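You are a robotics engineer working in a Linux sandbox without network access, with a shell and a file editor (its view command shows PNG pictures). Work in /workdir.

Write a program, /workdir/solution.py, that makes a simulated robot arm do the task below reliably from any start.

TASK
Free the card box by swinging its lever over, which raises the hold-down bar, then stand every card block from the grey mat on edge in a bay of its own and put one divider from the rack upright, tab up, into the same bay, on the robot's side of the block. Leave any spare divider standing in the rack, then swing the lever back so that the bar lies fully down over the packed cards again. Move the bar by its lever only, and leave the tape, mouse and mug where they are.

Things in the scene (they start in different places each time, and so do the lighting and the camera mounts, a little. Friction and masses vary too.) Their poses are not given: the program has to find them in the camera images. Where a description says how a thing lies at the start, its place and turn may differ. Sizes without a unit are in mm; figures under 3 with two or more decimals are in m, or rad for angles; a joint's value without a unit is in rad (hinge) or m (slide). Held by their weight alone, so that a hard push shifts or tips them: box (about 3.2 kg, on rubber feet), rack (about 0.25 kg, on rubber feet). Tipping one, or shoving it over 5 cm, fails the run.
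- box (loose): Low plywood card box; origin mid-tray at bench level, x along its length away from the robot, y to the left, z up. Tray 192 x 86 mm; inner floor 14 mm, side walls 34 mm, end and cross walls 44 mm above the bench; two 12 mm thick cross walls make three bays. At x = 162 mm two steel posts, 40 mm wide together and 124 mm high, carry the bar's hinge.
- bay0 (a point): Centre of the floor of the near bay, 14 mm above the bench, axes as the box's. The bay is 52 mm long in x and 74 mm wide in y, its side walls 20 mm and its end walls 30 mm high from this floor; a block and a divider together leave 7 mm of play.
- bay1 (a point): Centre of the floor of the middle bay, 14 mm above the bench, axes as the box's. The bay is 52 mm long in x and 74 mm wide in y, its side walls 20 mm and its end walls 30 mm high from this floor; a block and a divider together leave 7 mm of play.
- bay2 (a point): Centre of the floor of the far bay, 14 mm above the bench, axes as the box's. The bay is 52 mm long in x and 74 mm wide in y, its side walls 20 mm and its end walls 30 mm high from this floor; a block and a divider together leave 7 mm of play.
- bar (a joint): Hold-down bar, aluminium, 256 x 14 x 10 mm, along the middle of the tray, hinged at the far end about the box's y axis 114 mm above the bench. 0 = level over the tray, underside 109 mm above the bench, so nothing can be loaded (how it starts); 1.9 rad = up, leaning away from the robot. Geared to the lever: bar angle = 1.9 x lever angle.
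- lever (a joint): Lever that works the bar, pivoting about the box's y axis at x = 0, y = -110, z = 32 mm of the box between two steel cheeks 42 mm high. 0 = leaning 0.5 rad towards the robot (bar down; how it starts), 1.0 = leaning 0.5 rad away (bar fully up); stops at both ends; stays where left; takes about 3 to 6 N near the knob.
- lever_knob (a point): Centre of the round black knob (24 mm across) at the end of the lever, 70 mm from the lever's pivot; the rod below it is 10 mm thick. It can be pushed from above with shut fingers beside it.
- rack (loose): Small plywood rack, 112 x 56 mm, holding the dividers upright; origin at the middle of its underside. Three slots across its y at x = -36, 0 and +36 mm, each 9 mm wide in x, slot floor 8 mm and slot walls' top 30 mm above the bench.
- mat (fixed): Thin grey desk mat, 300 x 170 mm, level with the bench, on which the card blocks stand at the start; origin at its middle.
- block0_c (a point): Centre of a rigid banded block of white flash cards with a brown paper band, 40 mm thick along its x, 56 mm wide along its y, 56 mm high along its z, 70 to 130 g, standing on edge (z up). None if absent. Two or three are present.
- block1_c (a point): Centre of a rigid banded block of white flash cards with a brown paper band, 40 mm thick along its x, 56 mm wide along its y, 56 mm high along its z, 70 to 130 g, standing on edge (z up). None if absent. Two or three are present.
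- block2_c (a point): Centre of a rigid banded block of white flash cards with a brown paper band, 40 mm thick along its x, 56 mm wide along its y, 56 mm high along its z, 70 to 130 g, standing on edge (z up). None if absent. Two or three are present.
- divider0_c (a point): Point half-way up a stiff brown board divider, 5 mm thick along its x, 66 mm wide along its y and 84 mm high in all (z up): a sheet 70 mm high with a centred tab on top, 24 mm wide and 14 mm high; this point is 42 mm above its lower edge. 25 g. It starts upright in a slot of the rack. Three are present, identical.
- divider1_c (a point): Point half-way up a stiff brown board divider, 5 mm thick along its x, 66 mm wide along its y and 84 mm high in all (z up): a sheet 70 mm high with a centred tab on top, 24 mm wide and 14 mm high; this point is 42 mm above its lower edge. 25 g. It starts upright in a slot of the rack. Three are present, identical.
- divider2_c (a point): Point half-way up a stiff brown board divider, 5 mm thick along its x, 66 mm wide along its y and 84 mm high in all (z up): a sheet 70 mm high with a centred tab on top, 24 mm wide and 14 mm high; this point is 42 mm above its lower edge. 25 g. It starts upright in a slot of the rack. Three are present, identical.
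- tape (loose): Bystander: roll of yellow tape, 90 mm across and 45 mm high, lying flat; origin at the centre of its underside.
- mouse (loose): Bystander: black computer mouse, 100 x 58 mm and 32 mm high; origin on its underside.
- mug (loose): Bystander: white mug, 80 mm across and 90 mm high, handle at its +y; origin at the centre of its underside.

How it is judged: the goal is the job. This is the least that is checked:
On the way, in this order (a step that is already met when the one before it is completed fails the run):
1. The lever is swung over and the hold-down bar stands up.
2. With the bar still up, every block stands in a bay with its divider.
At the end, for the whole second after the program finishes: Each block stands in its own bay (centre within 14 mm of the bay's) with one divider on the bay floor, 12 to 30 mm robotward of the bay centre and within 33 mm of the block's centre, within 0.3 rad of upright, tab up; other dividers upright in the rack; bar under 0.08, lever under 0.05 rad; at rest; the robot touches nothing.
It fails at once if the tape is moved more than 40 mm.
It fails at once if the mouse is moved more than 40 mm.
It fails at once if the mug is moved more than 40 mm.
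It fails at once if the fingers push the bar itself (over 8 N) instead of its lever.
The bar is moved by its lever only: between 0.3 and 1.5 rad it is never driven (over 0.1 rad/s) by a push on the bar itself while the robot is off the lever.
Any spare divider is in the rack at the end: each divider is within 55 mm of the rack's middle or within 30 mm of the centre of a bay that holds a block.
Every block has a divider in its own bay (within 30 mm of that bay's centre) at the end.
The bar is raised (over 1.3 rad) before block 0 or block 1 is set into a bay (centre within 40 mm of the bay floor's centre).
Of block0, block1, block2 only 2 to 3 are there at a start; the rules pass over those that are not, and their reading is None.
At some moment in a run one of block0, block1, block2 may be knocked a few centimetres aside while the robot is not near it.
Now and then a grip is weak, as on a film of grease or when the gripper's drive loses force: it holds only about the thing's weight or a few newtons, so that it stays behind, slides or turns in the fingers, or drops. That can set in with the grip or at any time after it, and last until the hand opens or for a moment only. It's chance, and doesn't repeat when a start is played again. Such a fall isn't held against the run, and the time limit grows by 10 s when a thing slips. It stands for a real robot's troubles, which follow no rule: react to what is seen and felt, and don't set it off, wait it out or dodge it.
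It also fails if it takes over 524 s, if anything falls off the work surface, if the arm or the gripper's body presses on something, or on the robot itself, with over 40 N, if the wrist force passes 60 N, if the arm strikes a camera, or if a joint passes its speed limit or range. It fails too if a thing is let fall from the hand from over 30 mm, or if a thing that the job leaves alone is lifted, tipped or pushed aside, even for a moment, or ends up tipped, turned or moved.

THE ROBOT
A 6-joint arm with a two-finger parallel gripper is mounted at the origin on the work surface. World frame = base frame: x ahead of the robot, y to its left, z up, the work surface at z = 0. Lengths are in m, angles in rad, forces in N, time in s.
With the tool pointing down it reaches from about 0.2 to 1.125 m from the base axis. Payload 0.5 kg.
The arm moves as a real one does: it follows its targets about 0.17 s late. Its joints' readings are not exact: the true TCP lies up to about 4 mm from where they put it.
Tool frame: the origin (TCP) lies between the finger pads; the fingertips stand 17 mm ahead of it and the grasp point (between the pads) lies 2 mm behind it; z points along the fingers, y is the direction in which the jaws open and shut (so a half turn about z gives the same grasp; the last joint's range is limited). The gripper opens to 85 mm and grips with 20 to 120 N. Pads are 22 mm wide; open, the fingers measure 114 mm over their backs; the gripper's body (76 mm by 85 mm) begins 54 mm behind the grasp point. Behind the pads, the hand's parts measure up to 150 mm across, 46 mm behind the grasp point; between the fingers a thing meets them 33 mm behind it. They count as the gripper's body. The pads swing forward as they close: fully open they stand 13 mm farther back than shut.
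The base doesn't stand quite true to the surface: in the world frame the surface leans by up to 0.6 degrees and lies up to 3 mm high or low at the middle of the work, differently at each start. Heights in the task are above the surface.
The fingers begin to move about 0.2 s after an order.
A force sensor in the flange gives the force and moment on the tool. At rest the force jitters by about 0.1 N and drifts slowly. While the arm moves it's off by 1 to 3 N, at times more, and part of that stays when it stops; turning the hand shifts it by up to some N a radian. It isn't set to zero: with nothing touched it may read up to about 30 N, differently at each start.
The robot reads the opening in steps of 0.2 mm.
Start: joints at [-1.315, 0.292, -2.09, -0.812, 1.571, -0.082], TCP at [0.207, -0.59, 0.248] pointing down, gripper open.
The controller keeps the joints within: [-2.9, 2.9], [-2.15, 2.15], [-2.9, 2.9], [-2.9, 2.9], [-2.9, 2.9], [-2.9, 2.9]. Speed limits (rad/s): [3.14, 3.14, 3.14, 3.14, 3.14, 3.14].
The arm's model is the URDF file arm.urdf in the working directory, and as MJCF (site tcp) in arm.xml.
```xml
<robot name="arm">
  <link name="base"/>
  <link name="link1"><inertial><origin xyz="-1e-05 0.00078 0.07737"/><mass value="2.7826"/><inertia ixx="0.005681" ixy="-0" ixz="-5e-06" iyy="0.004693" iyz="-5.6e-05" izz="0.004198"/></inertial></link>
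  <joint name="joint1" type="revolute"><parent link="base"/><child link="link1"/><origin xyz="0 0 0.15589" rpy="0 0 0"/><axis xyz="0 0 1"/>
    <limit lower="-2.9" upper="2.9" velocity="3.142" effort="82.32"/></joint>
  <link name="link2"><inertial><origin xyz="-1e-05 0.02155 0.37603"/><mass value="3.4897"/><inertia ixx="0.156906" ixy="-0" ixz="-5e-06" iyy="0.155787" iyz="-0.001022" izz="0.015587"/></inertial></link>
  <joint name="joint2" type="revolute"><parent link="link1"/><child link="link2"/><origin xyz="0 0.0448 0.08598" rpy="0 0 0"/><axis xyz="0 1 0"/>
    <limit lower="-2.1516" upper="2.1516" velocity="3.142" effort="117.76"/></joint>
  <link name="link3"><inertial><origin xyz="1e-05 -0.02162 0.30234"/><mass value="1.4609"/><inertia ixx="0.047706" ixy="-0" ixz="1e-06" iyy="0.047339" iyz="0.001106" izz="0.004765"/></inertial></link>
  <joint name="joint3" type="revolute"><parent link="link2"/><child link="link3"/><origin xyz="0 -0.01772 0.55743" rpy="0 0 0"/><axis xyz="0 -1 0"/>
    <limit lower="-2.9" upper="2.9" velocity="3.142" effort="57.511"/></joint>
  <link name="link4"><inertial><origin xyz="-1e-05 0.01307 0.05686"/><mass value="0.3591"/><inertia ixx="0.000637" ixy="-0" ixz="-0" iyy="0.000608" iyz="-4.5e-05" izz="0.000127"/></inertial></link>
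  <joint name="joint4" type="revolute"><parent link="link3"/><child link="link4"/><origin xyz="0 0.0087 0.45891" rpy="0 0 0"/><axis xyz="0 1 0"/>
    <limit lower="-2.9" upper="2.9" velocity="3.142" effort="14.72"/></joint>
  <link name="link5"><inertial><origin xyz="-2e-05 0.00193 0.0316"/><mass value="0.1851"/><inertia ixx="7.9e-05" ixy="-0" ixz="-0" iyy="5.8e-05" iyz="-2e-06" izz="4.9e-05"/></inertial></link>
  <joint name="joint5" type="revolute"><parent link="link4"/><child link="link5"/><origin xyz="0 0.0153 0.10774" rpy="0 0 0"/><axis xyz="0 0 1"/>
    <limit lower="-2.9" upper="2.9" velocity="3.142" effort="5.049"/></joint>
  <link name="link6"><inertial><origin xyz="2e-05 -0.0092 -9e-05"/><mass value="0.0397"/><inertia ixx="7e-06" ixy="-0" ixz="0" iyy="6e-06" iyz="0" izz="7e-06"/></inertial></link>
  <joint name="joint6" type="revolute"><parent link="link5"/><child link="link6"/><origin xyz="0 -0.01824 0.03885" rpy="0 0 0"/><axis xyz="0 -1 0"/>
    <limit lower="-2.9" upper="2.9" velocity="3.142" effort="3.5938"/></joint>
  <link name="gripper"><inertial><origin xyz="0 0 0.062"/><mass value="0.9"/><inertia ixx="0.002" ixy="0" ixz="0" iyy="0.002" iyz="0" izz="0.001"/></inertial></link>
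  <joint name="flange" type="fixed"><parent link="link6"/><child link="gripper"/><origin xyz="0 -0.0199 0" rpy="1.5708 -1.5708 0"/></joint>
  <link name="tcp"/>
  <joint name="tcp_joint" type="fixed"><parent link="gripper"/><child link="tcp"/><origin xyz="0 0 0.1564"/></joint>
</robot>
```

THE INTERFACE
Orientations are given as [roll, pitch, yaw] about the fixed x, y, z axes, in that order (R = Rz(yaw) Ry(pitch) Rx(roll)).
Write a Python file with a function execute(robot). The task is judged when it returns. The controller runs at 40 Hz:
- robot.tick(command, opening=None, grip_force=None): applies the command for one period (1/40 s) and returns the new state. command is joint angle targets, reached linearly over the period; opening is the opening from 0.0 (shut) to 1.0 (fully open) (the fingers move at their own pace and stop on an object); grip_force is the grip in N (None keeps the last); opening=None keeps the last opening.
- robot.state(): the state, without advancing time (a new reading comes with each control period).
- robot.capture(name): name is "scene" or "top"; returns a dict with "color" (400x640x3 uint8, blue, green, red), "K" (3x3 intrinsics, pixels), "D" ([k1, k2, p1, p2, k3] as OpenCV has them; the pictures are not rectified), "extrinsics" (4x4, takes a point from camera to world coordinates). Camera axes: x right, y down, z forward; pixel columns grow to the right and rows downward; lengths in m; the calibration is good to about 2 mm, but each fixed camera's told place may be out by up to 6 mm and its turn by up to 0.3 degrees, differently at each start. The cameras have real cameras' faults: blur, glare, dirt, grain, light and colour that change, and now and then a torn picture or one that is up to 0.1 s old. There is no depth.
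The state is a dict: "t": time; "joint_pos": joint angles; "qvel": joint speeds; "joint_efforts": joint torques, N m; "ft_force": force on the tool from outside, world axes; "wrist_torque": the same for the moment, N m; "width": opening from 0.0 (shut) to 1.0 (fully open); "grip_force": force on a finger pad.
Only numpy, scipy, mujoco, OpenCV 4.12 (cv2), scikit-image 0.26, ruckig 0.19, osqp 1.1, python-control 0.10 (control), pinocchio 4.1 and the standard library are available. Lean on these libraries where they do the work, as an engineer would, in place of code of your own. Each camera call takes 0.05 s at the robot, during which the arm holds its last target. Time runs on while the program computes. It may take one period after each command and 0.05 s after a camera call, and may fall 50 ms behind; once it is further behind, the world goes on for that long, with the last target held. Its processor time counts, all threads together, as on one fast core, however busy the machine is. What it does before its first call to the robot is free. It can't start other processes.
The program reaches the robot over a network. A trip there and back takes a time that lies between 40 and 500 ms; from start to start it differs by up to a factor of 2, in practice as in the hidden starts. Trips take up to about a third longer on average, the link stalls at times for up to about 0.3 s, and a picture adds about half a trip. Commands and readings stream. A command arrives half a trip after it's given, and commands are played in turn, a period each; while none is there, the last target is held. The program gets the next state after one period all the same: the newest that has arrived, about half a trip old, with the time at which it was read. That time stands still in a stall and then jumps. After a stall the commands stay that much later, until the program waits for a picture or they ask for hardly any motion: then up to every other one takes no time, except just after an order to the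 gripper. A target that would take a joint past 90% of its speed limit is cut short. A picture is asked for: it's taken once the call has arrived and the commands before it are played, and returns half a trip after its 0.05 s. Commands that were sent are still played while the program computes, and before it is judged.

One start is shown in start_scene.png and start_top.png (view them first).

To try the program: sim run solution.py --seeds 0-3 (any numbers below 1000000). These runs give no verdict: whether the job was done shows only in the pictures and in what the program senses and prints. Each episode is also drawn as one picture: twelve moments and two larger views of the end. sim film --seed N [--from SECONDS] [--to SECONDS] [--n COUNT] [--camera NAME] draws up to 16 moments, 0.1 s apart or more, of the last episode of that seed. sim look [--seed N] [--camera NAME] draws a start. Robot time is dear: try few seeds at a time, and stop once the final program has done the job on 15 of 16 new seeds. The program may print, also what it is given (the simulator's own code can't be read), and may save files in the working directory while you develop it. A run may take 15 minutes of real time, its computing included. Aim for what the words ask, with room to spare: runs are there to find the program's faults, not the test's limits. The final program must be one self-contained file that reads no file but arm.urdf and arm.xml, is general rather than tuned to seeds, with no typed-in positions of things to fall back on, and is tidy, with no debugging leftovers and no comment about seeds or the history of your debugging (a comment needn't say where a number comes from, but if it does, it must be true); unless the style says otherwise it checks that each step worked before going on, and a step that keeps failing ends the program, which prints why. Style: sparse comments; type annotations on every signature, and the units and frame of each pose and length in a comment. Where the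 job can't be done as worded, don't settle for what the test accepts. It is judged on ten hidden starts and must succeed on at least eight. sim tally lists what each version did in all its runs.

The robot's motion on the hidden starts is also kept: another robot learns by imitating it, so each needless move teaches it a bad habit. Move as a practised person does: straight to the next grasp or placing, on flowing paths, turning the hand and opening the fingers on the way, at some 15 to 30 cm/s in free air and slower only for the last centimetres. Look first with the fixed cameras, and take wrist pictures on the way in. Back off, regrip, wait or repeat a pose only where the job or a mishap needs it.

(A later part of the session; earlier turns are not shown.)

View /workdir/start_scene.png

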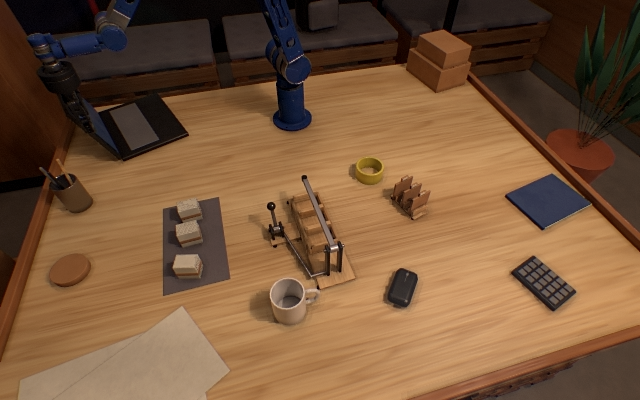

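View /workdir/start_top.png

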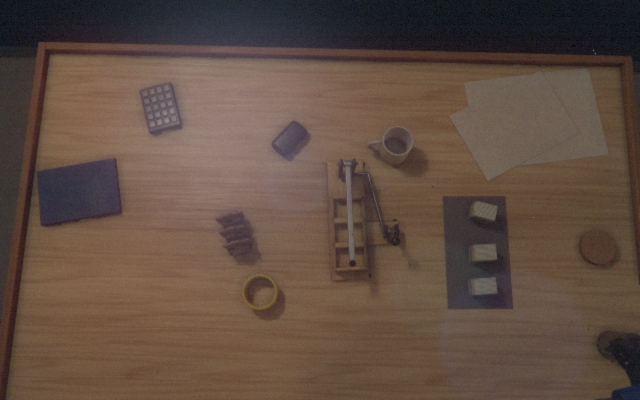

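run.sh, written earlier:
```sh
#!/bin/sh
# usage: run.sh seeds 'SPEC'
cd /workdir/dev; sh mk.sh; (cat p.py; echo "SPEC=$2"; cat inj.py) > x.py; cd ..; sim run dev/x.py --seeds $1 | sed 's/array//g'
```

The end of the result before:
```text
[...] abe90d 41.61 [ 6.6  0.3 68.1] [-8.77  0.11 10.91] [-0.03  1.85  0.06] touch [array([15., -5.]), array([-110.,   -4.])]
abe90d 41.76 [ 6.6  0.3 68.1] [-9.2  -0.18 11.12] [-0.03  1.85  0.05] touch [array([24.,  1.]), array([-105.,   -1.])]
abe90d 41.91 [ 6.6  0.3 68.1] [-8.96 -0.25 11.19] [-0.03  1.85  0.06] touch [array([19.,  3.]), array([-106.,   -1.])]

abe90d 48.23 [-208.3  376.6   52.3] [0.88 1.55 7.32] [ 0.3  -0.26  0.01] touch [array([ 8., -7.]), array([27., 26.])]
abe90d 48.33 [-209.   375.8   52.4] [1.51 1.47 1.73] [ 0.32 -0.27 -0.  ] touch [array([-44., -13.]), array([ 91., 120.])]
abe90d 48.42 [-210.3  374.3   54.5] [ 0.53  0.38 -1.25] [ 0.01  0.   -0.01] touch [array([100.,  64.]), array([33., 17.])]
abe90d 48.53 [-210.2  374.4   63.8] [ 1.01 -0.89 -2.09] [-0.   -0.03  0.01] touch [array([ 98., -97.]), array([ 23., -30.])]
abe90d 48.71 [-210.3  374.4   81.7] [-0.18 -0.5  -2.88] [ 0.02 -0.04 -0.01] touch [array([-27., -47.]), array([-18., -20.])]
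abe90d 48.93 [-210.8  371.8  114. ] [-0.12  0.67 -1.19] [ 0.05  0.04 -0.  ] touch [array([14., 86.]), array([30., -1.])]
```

```bash
cd /workdir/dev; cat > e.py <<'E'
from ed import F
j=F('job.py')
j.sub('''float, float, float]]) -> Array:
        """Take the held thing through the steps, unless it meets something; returns the wrench felt."""''','''float, float, float]]) -> None:
        """Take the held thing through steps like those of `way_in`, unless it meets something."""''')
j.sub("        return felt()\n\n    def sidestep","\n    def sidestep")
j.sub('''    def sidestep(self, thing: Thing, wrench: Array, height: float) -> Array:
        """The shift in m that gets the thing off what it met with its lower edge `height` m above the bench."""
''','''    def sidestep(self, thing: Thing, readings: Sequence[Reading], height: float) -> Array:
        """The shift in m that gets the thing off what it met with its lower edge `height` m above the bench."""
        hardest = max(readings, key=lambda r: r.wrench[2])
        wrench = hardest.wrench - readings[0].wrench
''')
j.sub("apply(self.arm.log[-1].hand, [0, 0, FLANGE])","apply(hardest.hand, [0, 0, FLANGE])")
j.sub("            wrench = self.lower(plan, self.way_in(thing, plan, view, bay))\n","            first = len(arm.log)\n            self.lower(plan, self.way_in(thing, plan, view, bay))\n")
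j.between("            plan.rest = pose(self.sidestep","        else:\n            raise Failure(f\"the {thing.name} does not go",'''            arm.move([Way(raised(hand, 8 * MM), 0.04, 4 * MM), Way(over, 0.12)])
            plan.rest = pose(self.sidestep(thing, arm.log[first:], FLOOR + early)) @ plan.rest
            log('BLOCKED',round(early*1e3,1),local(aim,plan.rest[:3,3])*1e3)  # DEV
''')
j.between("        log_ = self.arm.log","        log('LOST'",'''        readings = self.arm.log
        last = max(i for i, r in enumerate(readings) if r.gap > plan.width - 2 * MM)
        a, b = readings[last - 3], readings[last]
''')
j.sub('''                return
            self.arm.move(self.route(self.above_knob()))
            before = view''','''                return
            before = view''')
j.sub("Way(raised(arm.hand, 0.0), gap=plan.gap)","Way(arm.hand, gap=plan.gap)")
j.save()
E
python e.py; sh run.sh 9-11 "{'299822':[('divider','drop',220)],'e1a287':[('divider','shift',(0,6,0)),('divider','drop',150)],'ac7335':[('divider','drop',100)]}"
```

```text
seed 9: stopped at 100.34 s: the arm or the gripper's body pressed on something with over 40 N (arm wrist2 on bar_c0) (100.34 s, 7.77 s of it while the program computed)
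  peaks (forces smoothed over 0.04 s; joint_speed as a share of its limit): {'wrist_N': 27.68, 'joint_speed': 0.7}
  printed:
    3.5 survey [0.54, 0.53, 0.94, 1.06, 0.43] [1.0, 0.99, 0.25, 0.21]
    8.3 hand 0.92 [3.5 3.8 1.5]
    14.3 lever 1.0 20.4 0.48
    14.3 track 0.6 22 0.2
    14.3 track 0.61 10 2.6
    16.4 grip block 39.2 23
    20.4   held block 16.2 25 [0.  0.6 1.7] -0.007
    20.4   held block 18.2 25 [-0.   1.1  1. ] -0.046
    24.1   lower [-2.5 -1.3 -0.2] [ 0.4 -0.7  2.4]
    27.8 track 0.65 24 0.6
    29.9 grip block 39.2 25
    33.6   held block 16.3 25 [ 0.  -0.3  1. ] 0.002
    33.6   held block 18.4 25 [0.  0.6 1. ] -0.026
    36.0   lower [-3.3  0.4  2. ] [0.3 0.2 2.6]
    41.9 grip divider 4.2 25
    43.5 INJECT drop
    45.7 LOST [-156.2 -204.   102.7] [ 18.   71.8 192.7]
    51.5 find divider [16.3, 14.4, 11.6, 12.6, 16.3, 14.1, 12.0, 12.2, 18.6, 14.2, 12.0, 12.2, 13.2, 12.0, 12.2, 19.2, 14.0, 19.8, 12.1, 12.0, 1.1] 0.54 52 [-31.3 121.6   2.5] [100.  -0.  -0.]
    51.7 PLAN False False True 0.0 0.0 0.078 [  6.8   0.  -25. ]
    57.9   bench [-0.2  0.1 -2.8] 3.9
    60.2 grip divider 65.5 13
    66.1   lower [0.3 1.8 0.2] [-0.6  0.1  3.6]
    73.6 find divider [16.1, 11.5, 12.1, 12.8, 16.0, 11.5, 12.0, 12.7, 15.9, 12.8, 12.0, 11.6, 15.3, 10.8, 12.3, 12.8, 15.9, 12.8, 12.2, 11.4, 0.3] 0.48 49 [ 51.3 144.7   2.5] [100.  -0.  -0.]
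    73.6 PLAN True False True 0.79 0.79 0.078 [12.1 -0.  18.5]
    80.8   bench [ 0.   0.  -4.4] 2.8
    83.2 grip divider 64.9 18
    87.4   held divider 2.9 2 [ 0.  -0.8 -0.1] -0.001
    87.4   held divider 6.7 6 [ 0.   3.9 -5.3] -0.123
    87.4   rack 0.4 [-3.   0.4  0. ]
    87.4   block 0.89 16 -26.2 [-4.3  7.9 42. ]
    93.3   lower [-4.3  0.2  6.5] [-0.7  0.1 16.9]
    94.4 BLOCKED 16.9 [ 0. -3.  0.]
    95.7   held divider 1.3 4 [0.  0.4 0.5] 0.003
    95.7   held divider 6.1 6 [ -0.   -4.3 -11.7] -0.16
    95.8   rack 0.4 [-0.   0.1  0. ]
    95.8   block 0.72 19 -14.5 [ 5.9  7.8 42. ]
    id 299822
    forces 11s:9 58s:29 60s:12 81s:13 83s:18 84s:14 93s:16
    WEAKLOG at 44.3 after order 0.65 grip [0. 0. 0. 0.] for 7.43 gap 0.0
seed 10: ran (98.62 s, 7.78 s of it while the program computed)
  peaks (forces smoothed over 0.04 s; joint_speed as a share of its limit): {'wrist_N': 35.79, 'joint_speed': 0.53}
  printed:
    3.3 survey [0.71, 0.61, 1.02, 1.21, 0.74] [1.0, 0.88, 0.23, 0.12]
    7.7 hand 0.89 [ 3.4  4.  -1.5]
    14.2 lever 0.999 16.6 0.57
    14.2 track 0.78 25 0.2
    14.2 track 0.63 15 0.5
    16.2 grip block 39.2 22
    19.6   held block 19.7 26 [-0.  -0.5  1.2] 0.007
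    19.6   held block 21.7 26 [-0.  -0.5  1.2] 0.017
    23.2   lower [-4.3  0.6  3.1] [-0.6  0.2  2.5]
    26.5 track 0.13 26 2.7
    26.7  refound 0.78 26 51.1
    29.0 grip block 39.6 20
    32.6   held block 25.2 25 [ 0. -2. -1.] 0.009
    32.6   held block 28.1 26 [-0.  -2.2 -1.1] 0.029
    34.8   lower [-5.1  1.   2.4] [-1.3  0.1  2.5]
    40.3 grip divider 4.2 25
    40.3 INJECT shift (0, 6, 0)
    44.2   held divider 27.6 19 [-0.   1.1 -1.5] 0.006
    44.2   held divider 29.9 19 [ 0.   0.5 -1.7] 0.018
    44.2   rack 0.62 [-0.   0.3  0. ]
    44.2   block 1.03 17 -13.7 [ 6.4 -0.4 42. ]
    46.9   lower [-2.  -1.3  7.1] [ 1.1  0.  19. ]
    47.8 BLOCKED 19.0 [ 0. -3.  0.]
    49.0   held divider 27.5 19 [ 0. -0.  0.] 0.0
    49.0   held divider 29.9 19 [-0.   0.  -0.5] -0.002
    49.0   rack 0.62 [-0.  0.  0.]
    49.0   block 0.97 17 -13.9 [ 6.3 -0.4 42. ]
    53.2   lower [0.7 0.6 0.4] [-0.  -0.2  0.5]
    57.3 grip divider 4.2 26
    58.5 INJECT drop
    59.7 LOST [-19.1 161.4 117.9] [  25.  -161.5  207.8]
    65.1 find divider [7.0, 7.4, 6.9, 5.6, 10.2, 8.2, 11.1, 9.0, 10.1, 5.0, 12.6, 6.8, 7.0, 7.1, 6.4, 9.2, 12.6, 6.7, 10.0, 5.1, 7.4] 0.39 63 [  24.6 -192.6    2.5] [-100.    0.    0.]
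    65.4 PLAN False False True 0.0 0.0 0.078 [-6.8 -0.  18. ]
    69.8   bench [ 0.3 -0.8  3.2] 3.9
    72.1 grip divider 48.4 10
    78.3 find divider [32.5, 16.2, 25.0, 17.9, 32.5, 16.3, 24.8, 17.7, 11.0, 5.7, 0.0, 4.8, 8.4, 8.7, 0.0, 9.5, 4.4, 6.5, 5.3, 4.3, 2.3] 0.76 49 [  22.7 -186.1   42. ] [  0.   0. 100.]
    81.5 grip divider 4.2 25
    85.0   held divider 30.5 19 [ 0.   1.3 -1.1] 0.004
    85.0   held divider 34.5 20 [-0.   1.3 -1.3] 0.002
    85.1   rack 0.62 [0.1 0.4 0. ]
    85.1   block 0.61 16 -14.9 [-58.4  -0.2  42. ]
    89.2   lower [-1.   1.4  6.3] [0.5 0.3 0.8]
    91.8 inspect block 1 1.27 16 [ 6.4  0.  42. ]
    91.8 inspect block 0 1.01 14 [-58.3  -0.1  42. ]
    91.8 inspect divider None 0.99 21 [  85.3 -311.9   49.9]
    91.8 inspect divider 0 0.89 24 [-84.7  -0.6  56.1]
    91.8 inspect divider 1 0.57 25 [-19.1   4.3  55.7]
    96.9 lever 0.0 68.0 1.36
    id e1a287
    forces 10s:9 30s:8 47s:23 70s:12 72s:39 73s:12 82s:9 95s:12
    WEAKLOG at 59.3 after order 0.52 grip [0. 0. 0. 0.] for 6.13 gap 0.0
seed 11: stopped at 139.61 s: the arm or the gripper's body pressed on something with over 40 N (arm wrist1 on tape_c11) (139.61 s, 10.8 s of it while the program computed)
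  peaks (forces smoothed over 0.04 s; joint_speed as a share of its limit): {'wrist_N': 29.48, 'joint_speed': 0.74}
  printed:
    3.0 survey [0.78, 0.56, 0.86, 0.98, 0.65] [1.0, 0.98, 0.68, 0.12]
    7.1 hand 0.8 [-1.6 -1.4  2.6]
    12.8 lever 1.0 24.5 0.82
    12.8 track 0.61 26 0.8
    12.8 track 0.68 25 0.3
    12.8 track 0.53 20 0.5
    14.8 grip block 39.4 20
    18.5   held block 9.5 15 [-0.   0.3  0. ] -0.002
    18.5   held block 14.2 23 [ 0.   0.2 -0.4] 0.01
    22.1   lower [-3.   0.1  7.2] [1.6 0.2 4.9]
    25.6 track 0.62 26 0.6
    25.6 track 0.65 26 1.1
    27.5 grip block 39.2 22
    31.4   held block 13.0 16 [-0.   0.4  1.1] -0.001
    31.4   held block 21.1 23 [-0.  -1.3  1.9] 0.054
    35.0   lower [-2.2  0.2  6.6] [2.  0.3 2.9]
    38.4 track 0.62 26 0.9
    40.3 grip block 39.2 23
    43.9   held block 14.7 17 [0.  1.3 0.8] 0.001
    43.9   held block 24.7 27 [-0.   1.1  1.3] 0.016
    46.2   lower [ 0.3  0.  -0.6] [1.7 0.2 2.5]
    51.0 grip divider 4.2 24
    51.9 INJECT drop
    53.0 LOST [ 55.5 -61.3 101.9] [-96.  177.5 191.9]
    58.4 find divider [15.5, 9.5, 10.9, 11.6, 11.4, 15.5, 10.0, 10.9, 11.0, 11.6, 15.5, 9.5, 10.1, 10.9, 11.4, 15.4, 11.4, 15.4, 9.3, 10.8, 7.6] 0.42 56 [-55.8 267.1   2.5] [-100.    0.    0.]
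    58.4 PLAN True False True 0.79 0.79 0.078 [-12.1   0.   18.5]
    66.1   bench [-0.4 -0.2 -5.3] 2.8
    68.2 grip divider 67.5 16
    72.2   held divider 16.9 25 [-0.   0.3  0.1] 0.003
    72.2   held divider 18.5 25 [-0.   1.3 -0.1] 0.008
    72.3   rack 0.57 [-4.8 -0.4  0. ]
    72.3   block 0.96 12 -14.8 [69.3  0.7 42. ]
    78.2   lower [-0.6 -1.4  6.9] [ 0.6 -0.1  5.9]
    84.5 find divider [0.0, 0.0, 6.3, 0.0, 8.8, 4.7, 8.9, 1.7, 8.6, 7.5, 4.3, 7.9, 7.9, 3.5, 2.3, 4.9, 0.0, 0.0, 0.0, 5.5, 4.1] 0.59 31 [43.6 -3.1 43.9] [  -0.    6. -100.]
    84.6 PLAN False False False 0.78 0.79 0.078 [ -0.5   0.  -25.5]
    88.1 grip divider 65.5 22
    92.7   lower [-0.8 -0.3  1.2] [-0.2  0.2  3.5]
    99.1 find divider [8.4, 4.8, 5.3, 5.7, 5.3, 5.7, 10.4, 5.0, 5.3, 5.7, 10.2, 5.0, 5.3, 5.7, 9.8, 5.0, 5.2, 6.0, 9.7, 5.1, 1.4] 0.34 62 [ 52.7 146.9   2.5] [-100.   -0.   -0.]
    99.1 PLAN True False True 0.79 0.79 0.078 [-12.1   0.   18.5]
    106.5   bench [-0.4  0.  -5.4] 2.8
    108.6 grip divider 64.7 21
    109.0 WEAK 0.01265048826151305
    109.8 PLAN True False True 0.79 0.79 0.078 [-12.1   0.   18.5]
    114.8   bench [ 0.1  0.  -5.4] 2.8
    116.9 grip divider 64.7 20
    120.6   held divider 11.4 25 [0.  0.9 0. ] 0.004
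    120.7   held divider 13.4 25 [ 0.   3.7 -0.2] 0.013
    120.7   rack 0.57 [0.6 0.2 0. ]
    120.7   block 0.97 12 -14.8 [69.3  0.7 42. ]
    126.5   lower [-0.   0.8  6.1] [ 0.5 -0.1  5.6]
    132.7 find divider [11.5, 9.3, 12.1, 11.3, 0.0, 0.0, 0.0, 0.0, 4.7, 4.4, 4.9, 7.0, 7.6, 8.8, 6.9, 0.0, 3.4, 0.0, 4.6, 3.6, 8.3] 0.6 32 [44.9 -4.  36. ] [ 37.  -2. -93.]
    132.8 PLAN False False False 0.41 0.79 0.078 [  0.5   0.  -25.5]
    136.4 grip divider 65.5 11
    id ac7335
    forces 9s:10 15s:9 22s:20 28s:9 35s:9 40s:8 66s:10 68s:27 69s:9 71s:8 78s:15 91s:9 107s:10 108s:18 110s:9 115s:9 117s:25 127s:15 136s:8
    WEAKLOG at 15.9 after order 1.86 grip [ 6.6 25.5 25.5 25.5] for 0.07 gap 39.0
    WEAKLOG at 52.5 after order 0.38 grip [0. 0. 0. 0.] for 5.92 gap 0.0
    WEAKLOG at 108.9 after order 0.95 grip [ 6.3 22.4 22.2 21.3] for 0.08 gap 64.9
seed 9 drawn, picture: /workdir/pics/film_41_9.png
seed 10 drawn, picture: /workdir/pics/film_41_10.png
seed 11 drawn, picture: /workdir/pics/film_41_11.png
3 run
```

```bash
cd /workdir/dev; cat ../arm.xml | cut -c1-220; export OMP_NUM_THREADS=1; python t18.py 299822 e1a287 ac7335
```

View /tmp/m.png

View /workdir/pics/film_41_11.png

View /workdir/pics/film_41_9.png

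```text
<mujoco model="arm">
  <compiler angle="radian" eulerseq="XYZ"/>
  <worldbody>
    <body name="link1" pos="0 0 0.15589" euler="0 0 0">
      <joint name="joint1" axis="0 0 1" range="-2.9 2.9" armature="1.77"/>
      <inertial pos="-1e-05 0.00078 0.07737" mass="2.7826" fullinertia="0.005681 0.004693 0.004198 -0 -5e-06 -5.6e-05"/>
      <body name="link2" pos="0 0.0448 0.08598" euler="0 0 0">
        <joint name="joint2" axis="0 1 0" range="-2.1516 2.1516" armature="2.73"/>
        <inertial pos="-1e-05 0.02155 0.37603" mass="3.4897" fullinertia="0.156906 0.155787 0.015587 -0 -5e-06 -0.001022"/>
        <body name="link3" pos="0 -0.01772 0.55743" euler="0 0 0">
          <joint name="joint3" axis="0 -1 0" range="-2.9 2.9" armature="0.894"/>
          <inertial pos="1e-05 -0.02162 0.30234" mass="1.4609" fullinertia="0.047706 0.047339 0.004765 -0 1e-06 0.001106"/>
          <body name="link4" pos="0 0.0087 0.45891" euler="0 0 0">
            <joint name="joint4" axis="0 1 0" range="-2.9 2.9" armature="0.143"/>
            <inertial pos="-1e-05 0.01307 0.05686" mass="0.3591" fullinertia="0.000637 0.000608 0.000127 -0 -0 -4.5e-05"/>
            <body name="link5" pos="0 0.0153 0.10774" euler="0 0 0">
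              <joint name="joint5" axis="0 0 1" range="-2.9 2.9" armature="0.0129"/>
              <inertial pos="-2e-05 0.00193 0.0316" mass="0.1851" fullinertia="7.9e-05 5.8e-05 4.9e-05 -0 -0 -2e-06"/>
              <body name="link6" pos="0 -0.01824 0.03885" euler="0 0 0">
                <joint name="joint6" axis="0 -1 0" range="-2.9 2.9" armature="0.00587"/>
                <inertial pos="2e-05 -0.0092 -9e-05" mass="0.0397" fullinertia="7e-06 6e-06 7e-06 -0 0 0"/>
                <body name="gripper" pos="0 -0.0199 0" euler="1.5708 -1.5708 0">
                  <inertial pos="0 0 0.062" mass="0.9" diaginertia="0.002 0.002 0.001"/>
                  <site name="tcp" pos="0 0 0.1564"/>
                </body>
              </body>
            </body>
          </body>
        </body>
      </body>
    </body>
  </worldbody>
</mujoco>
```

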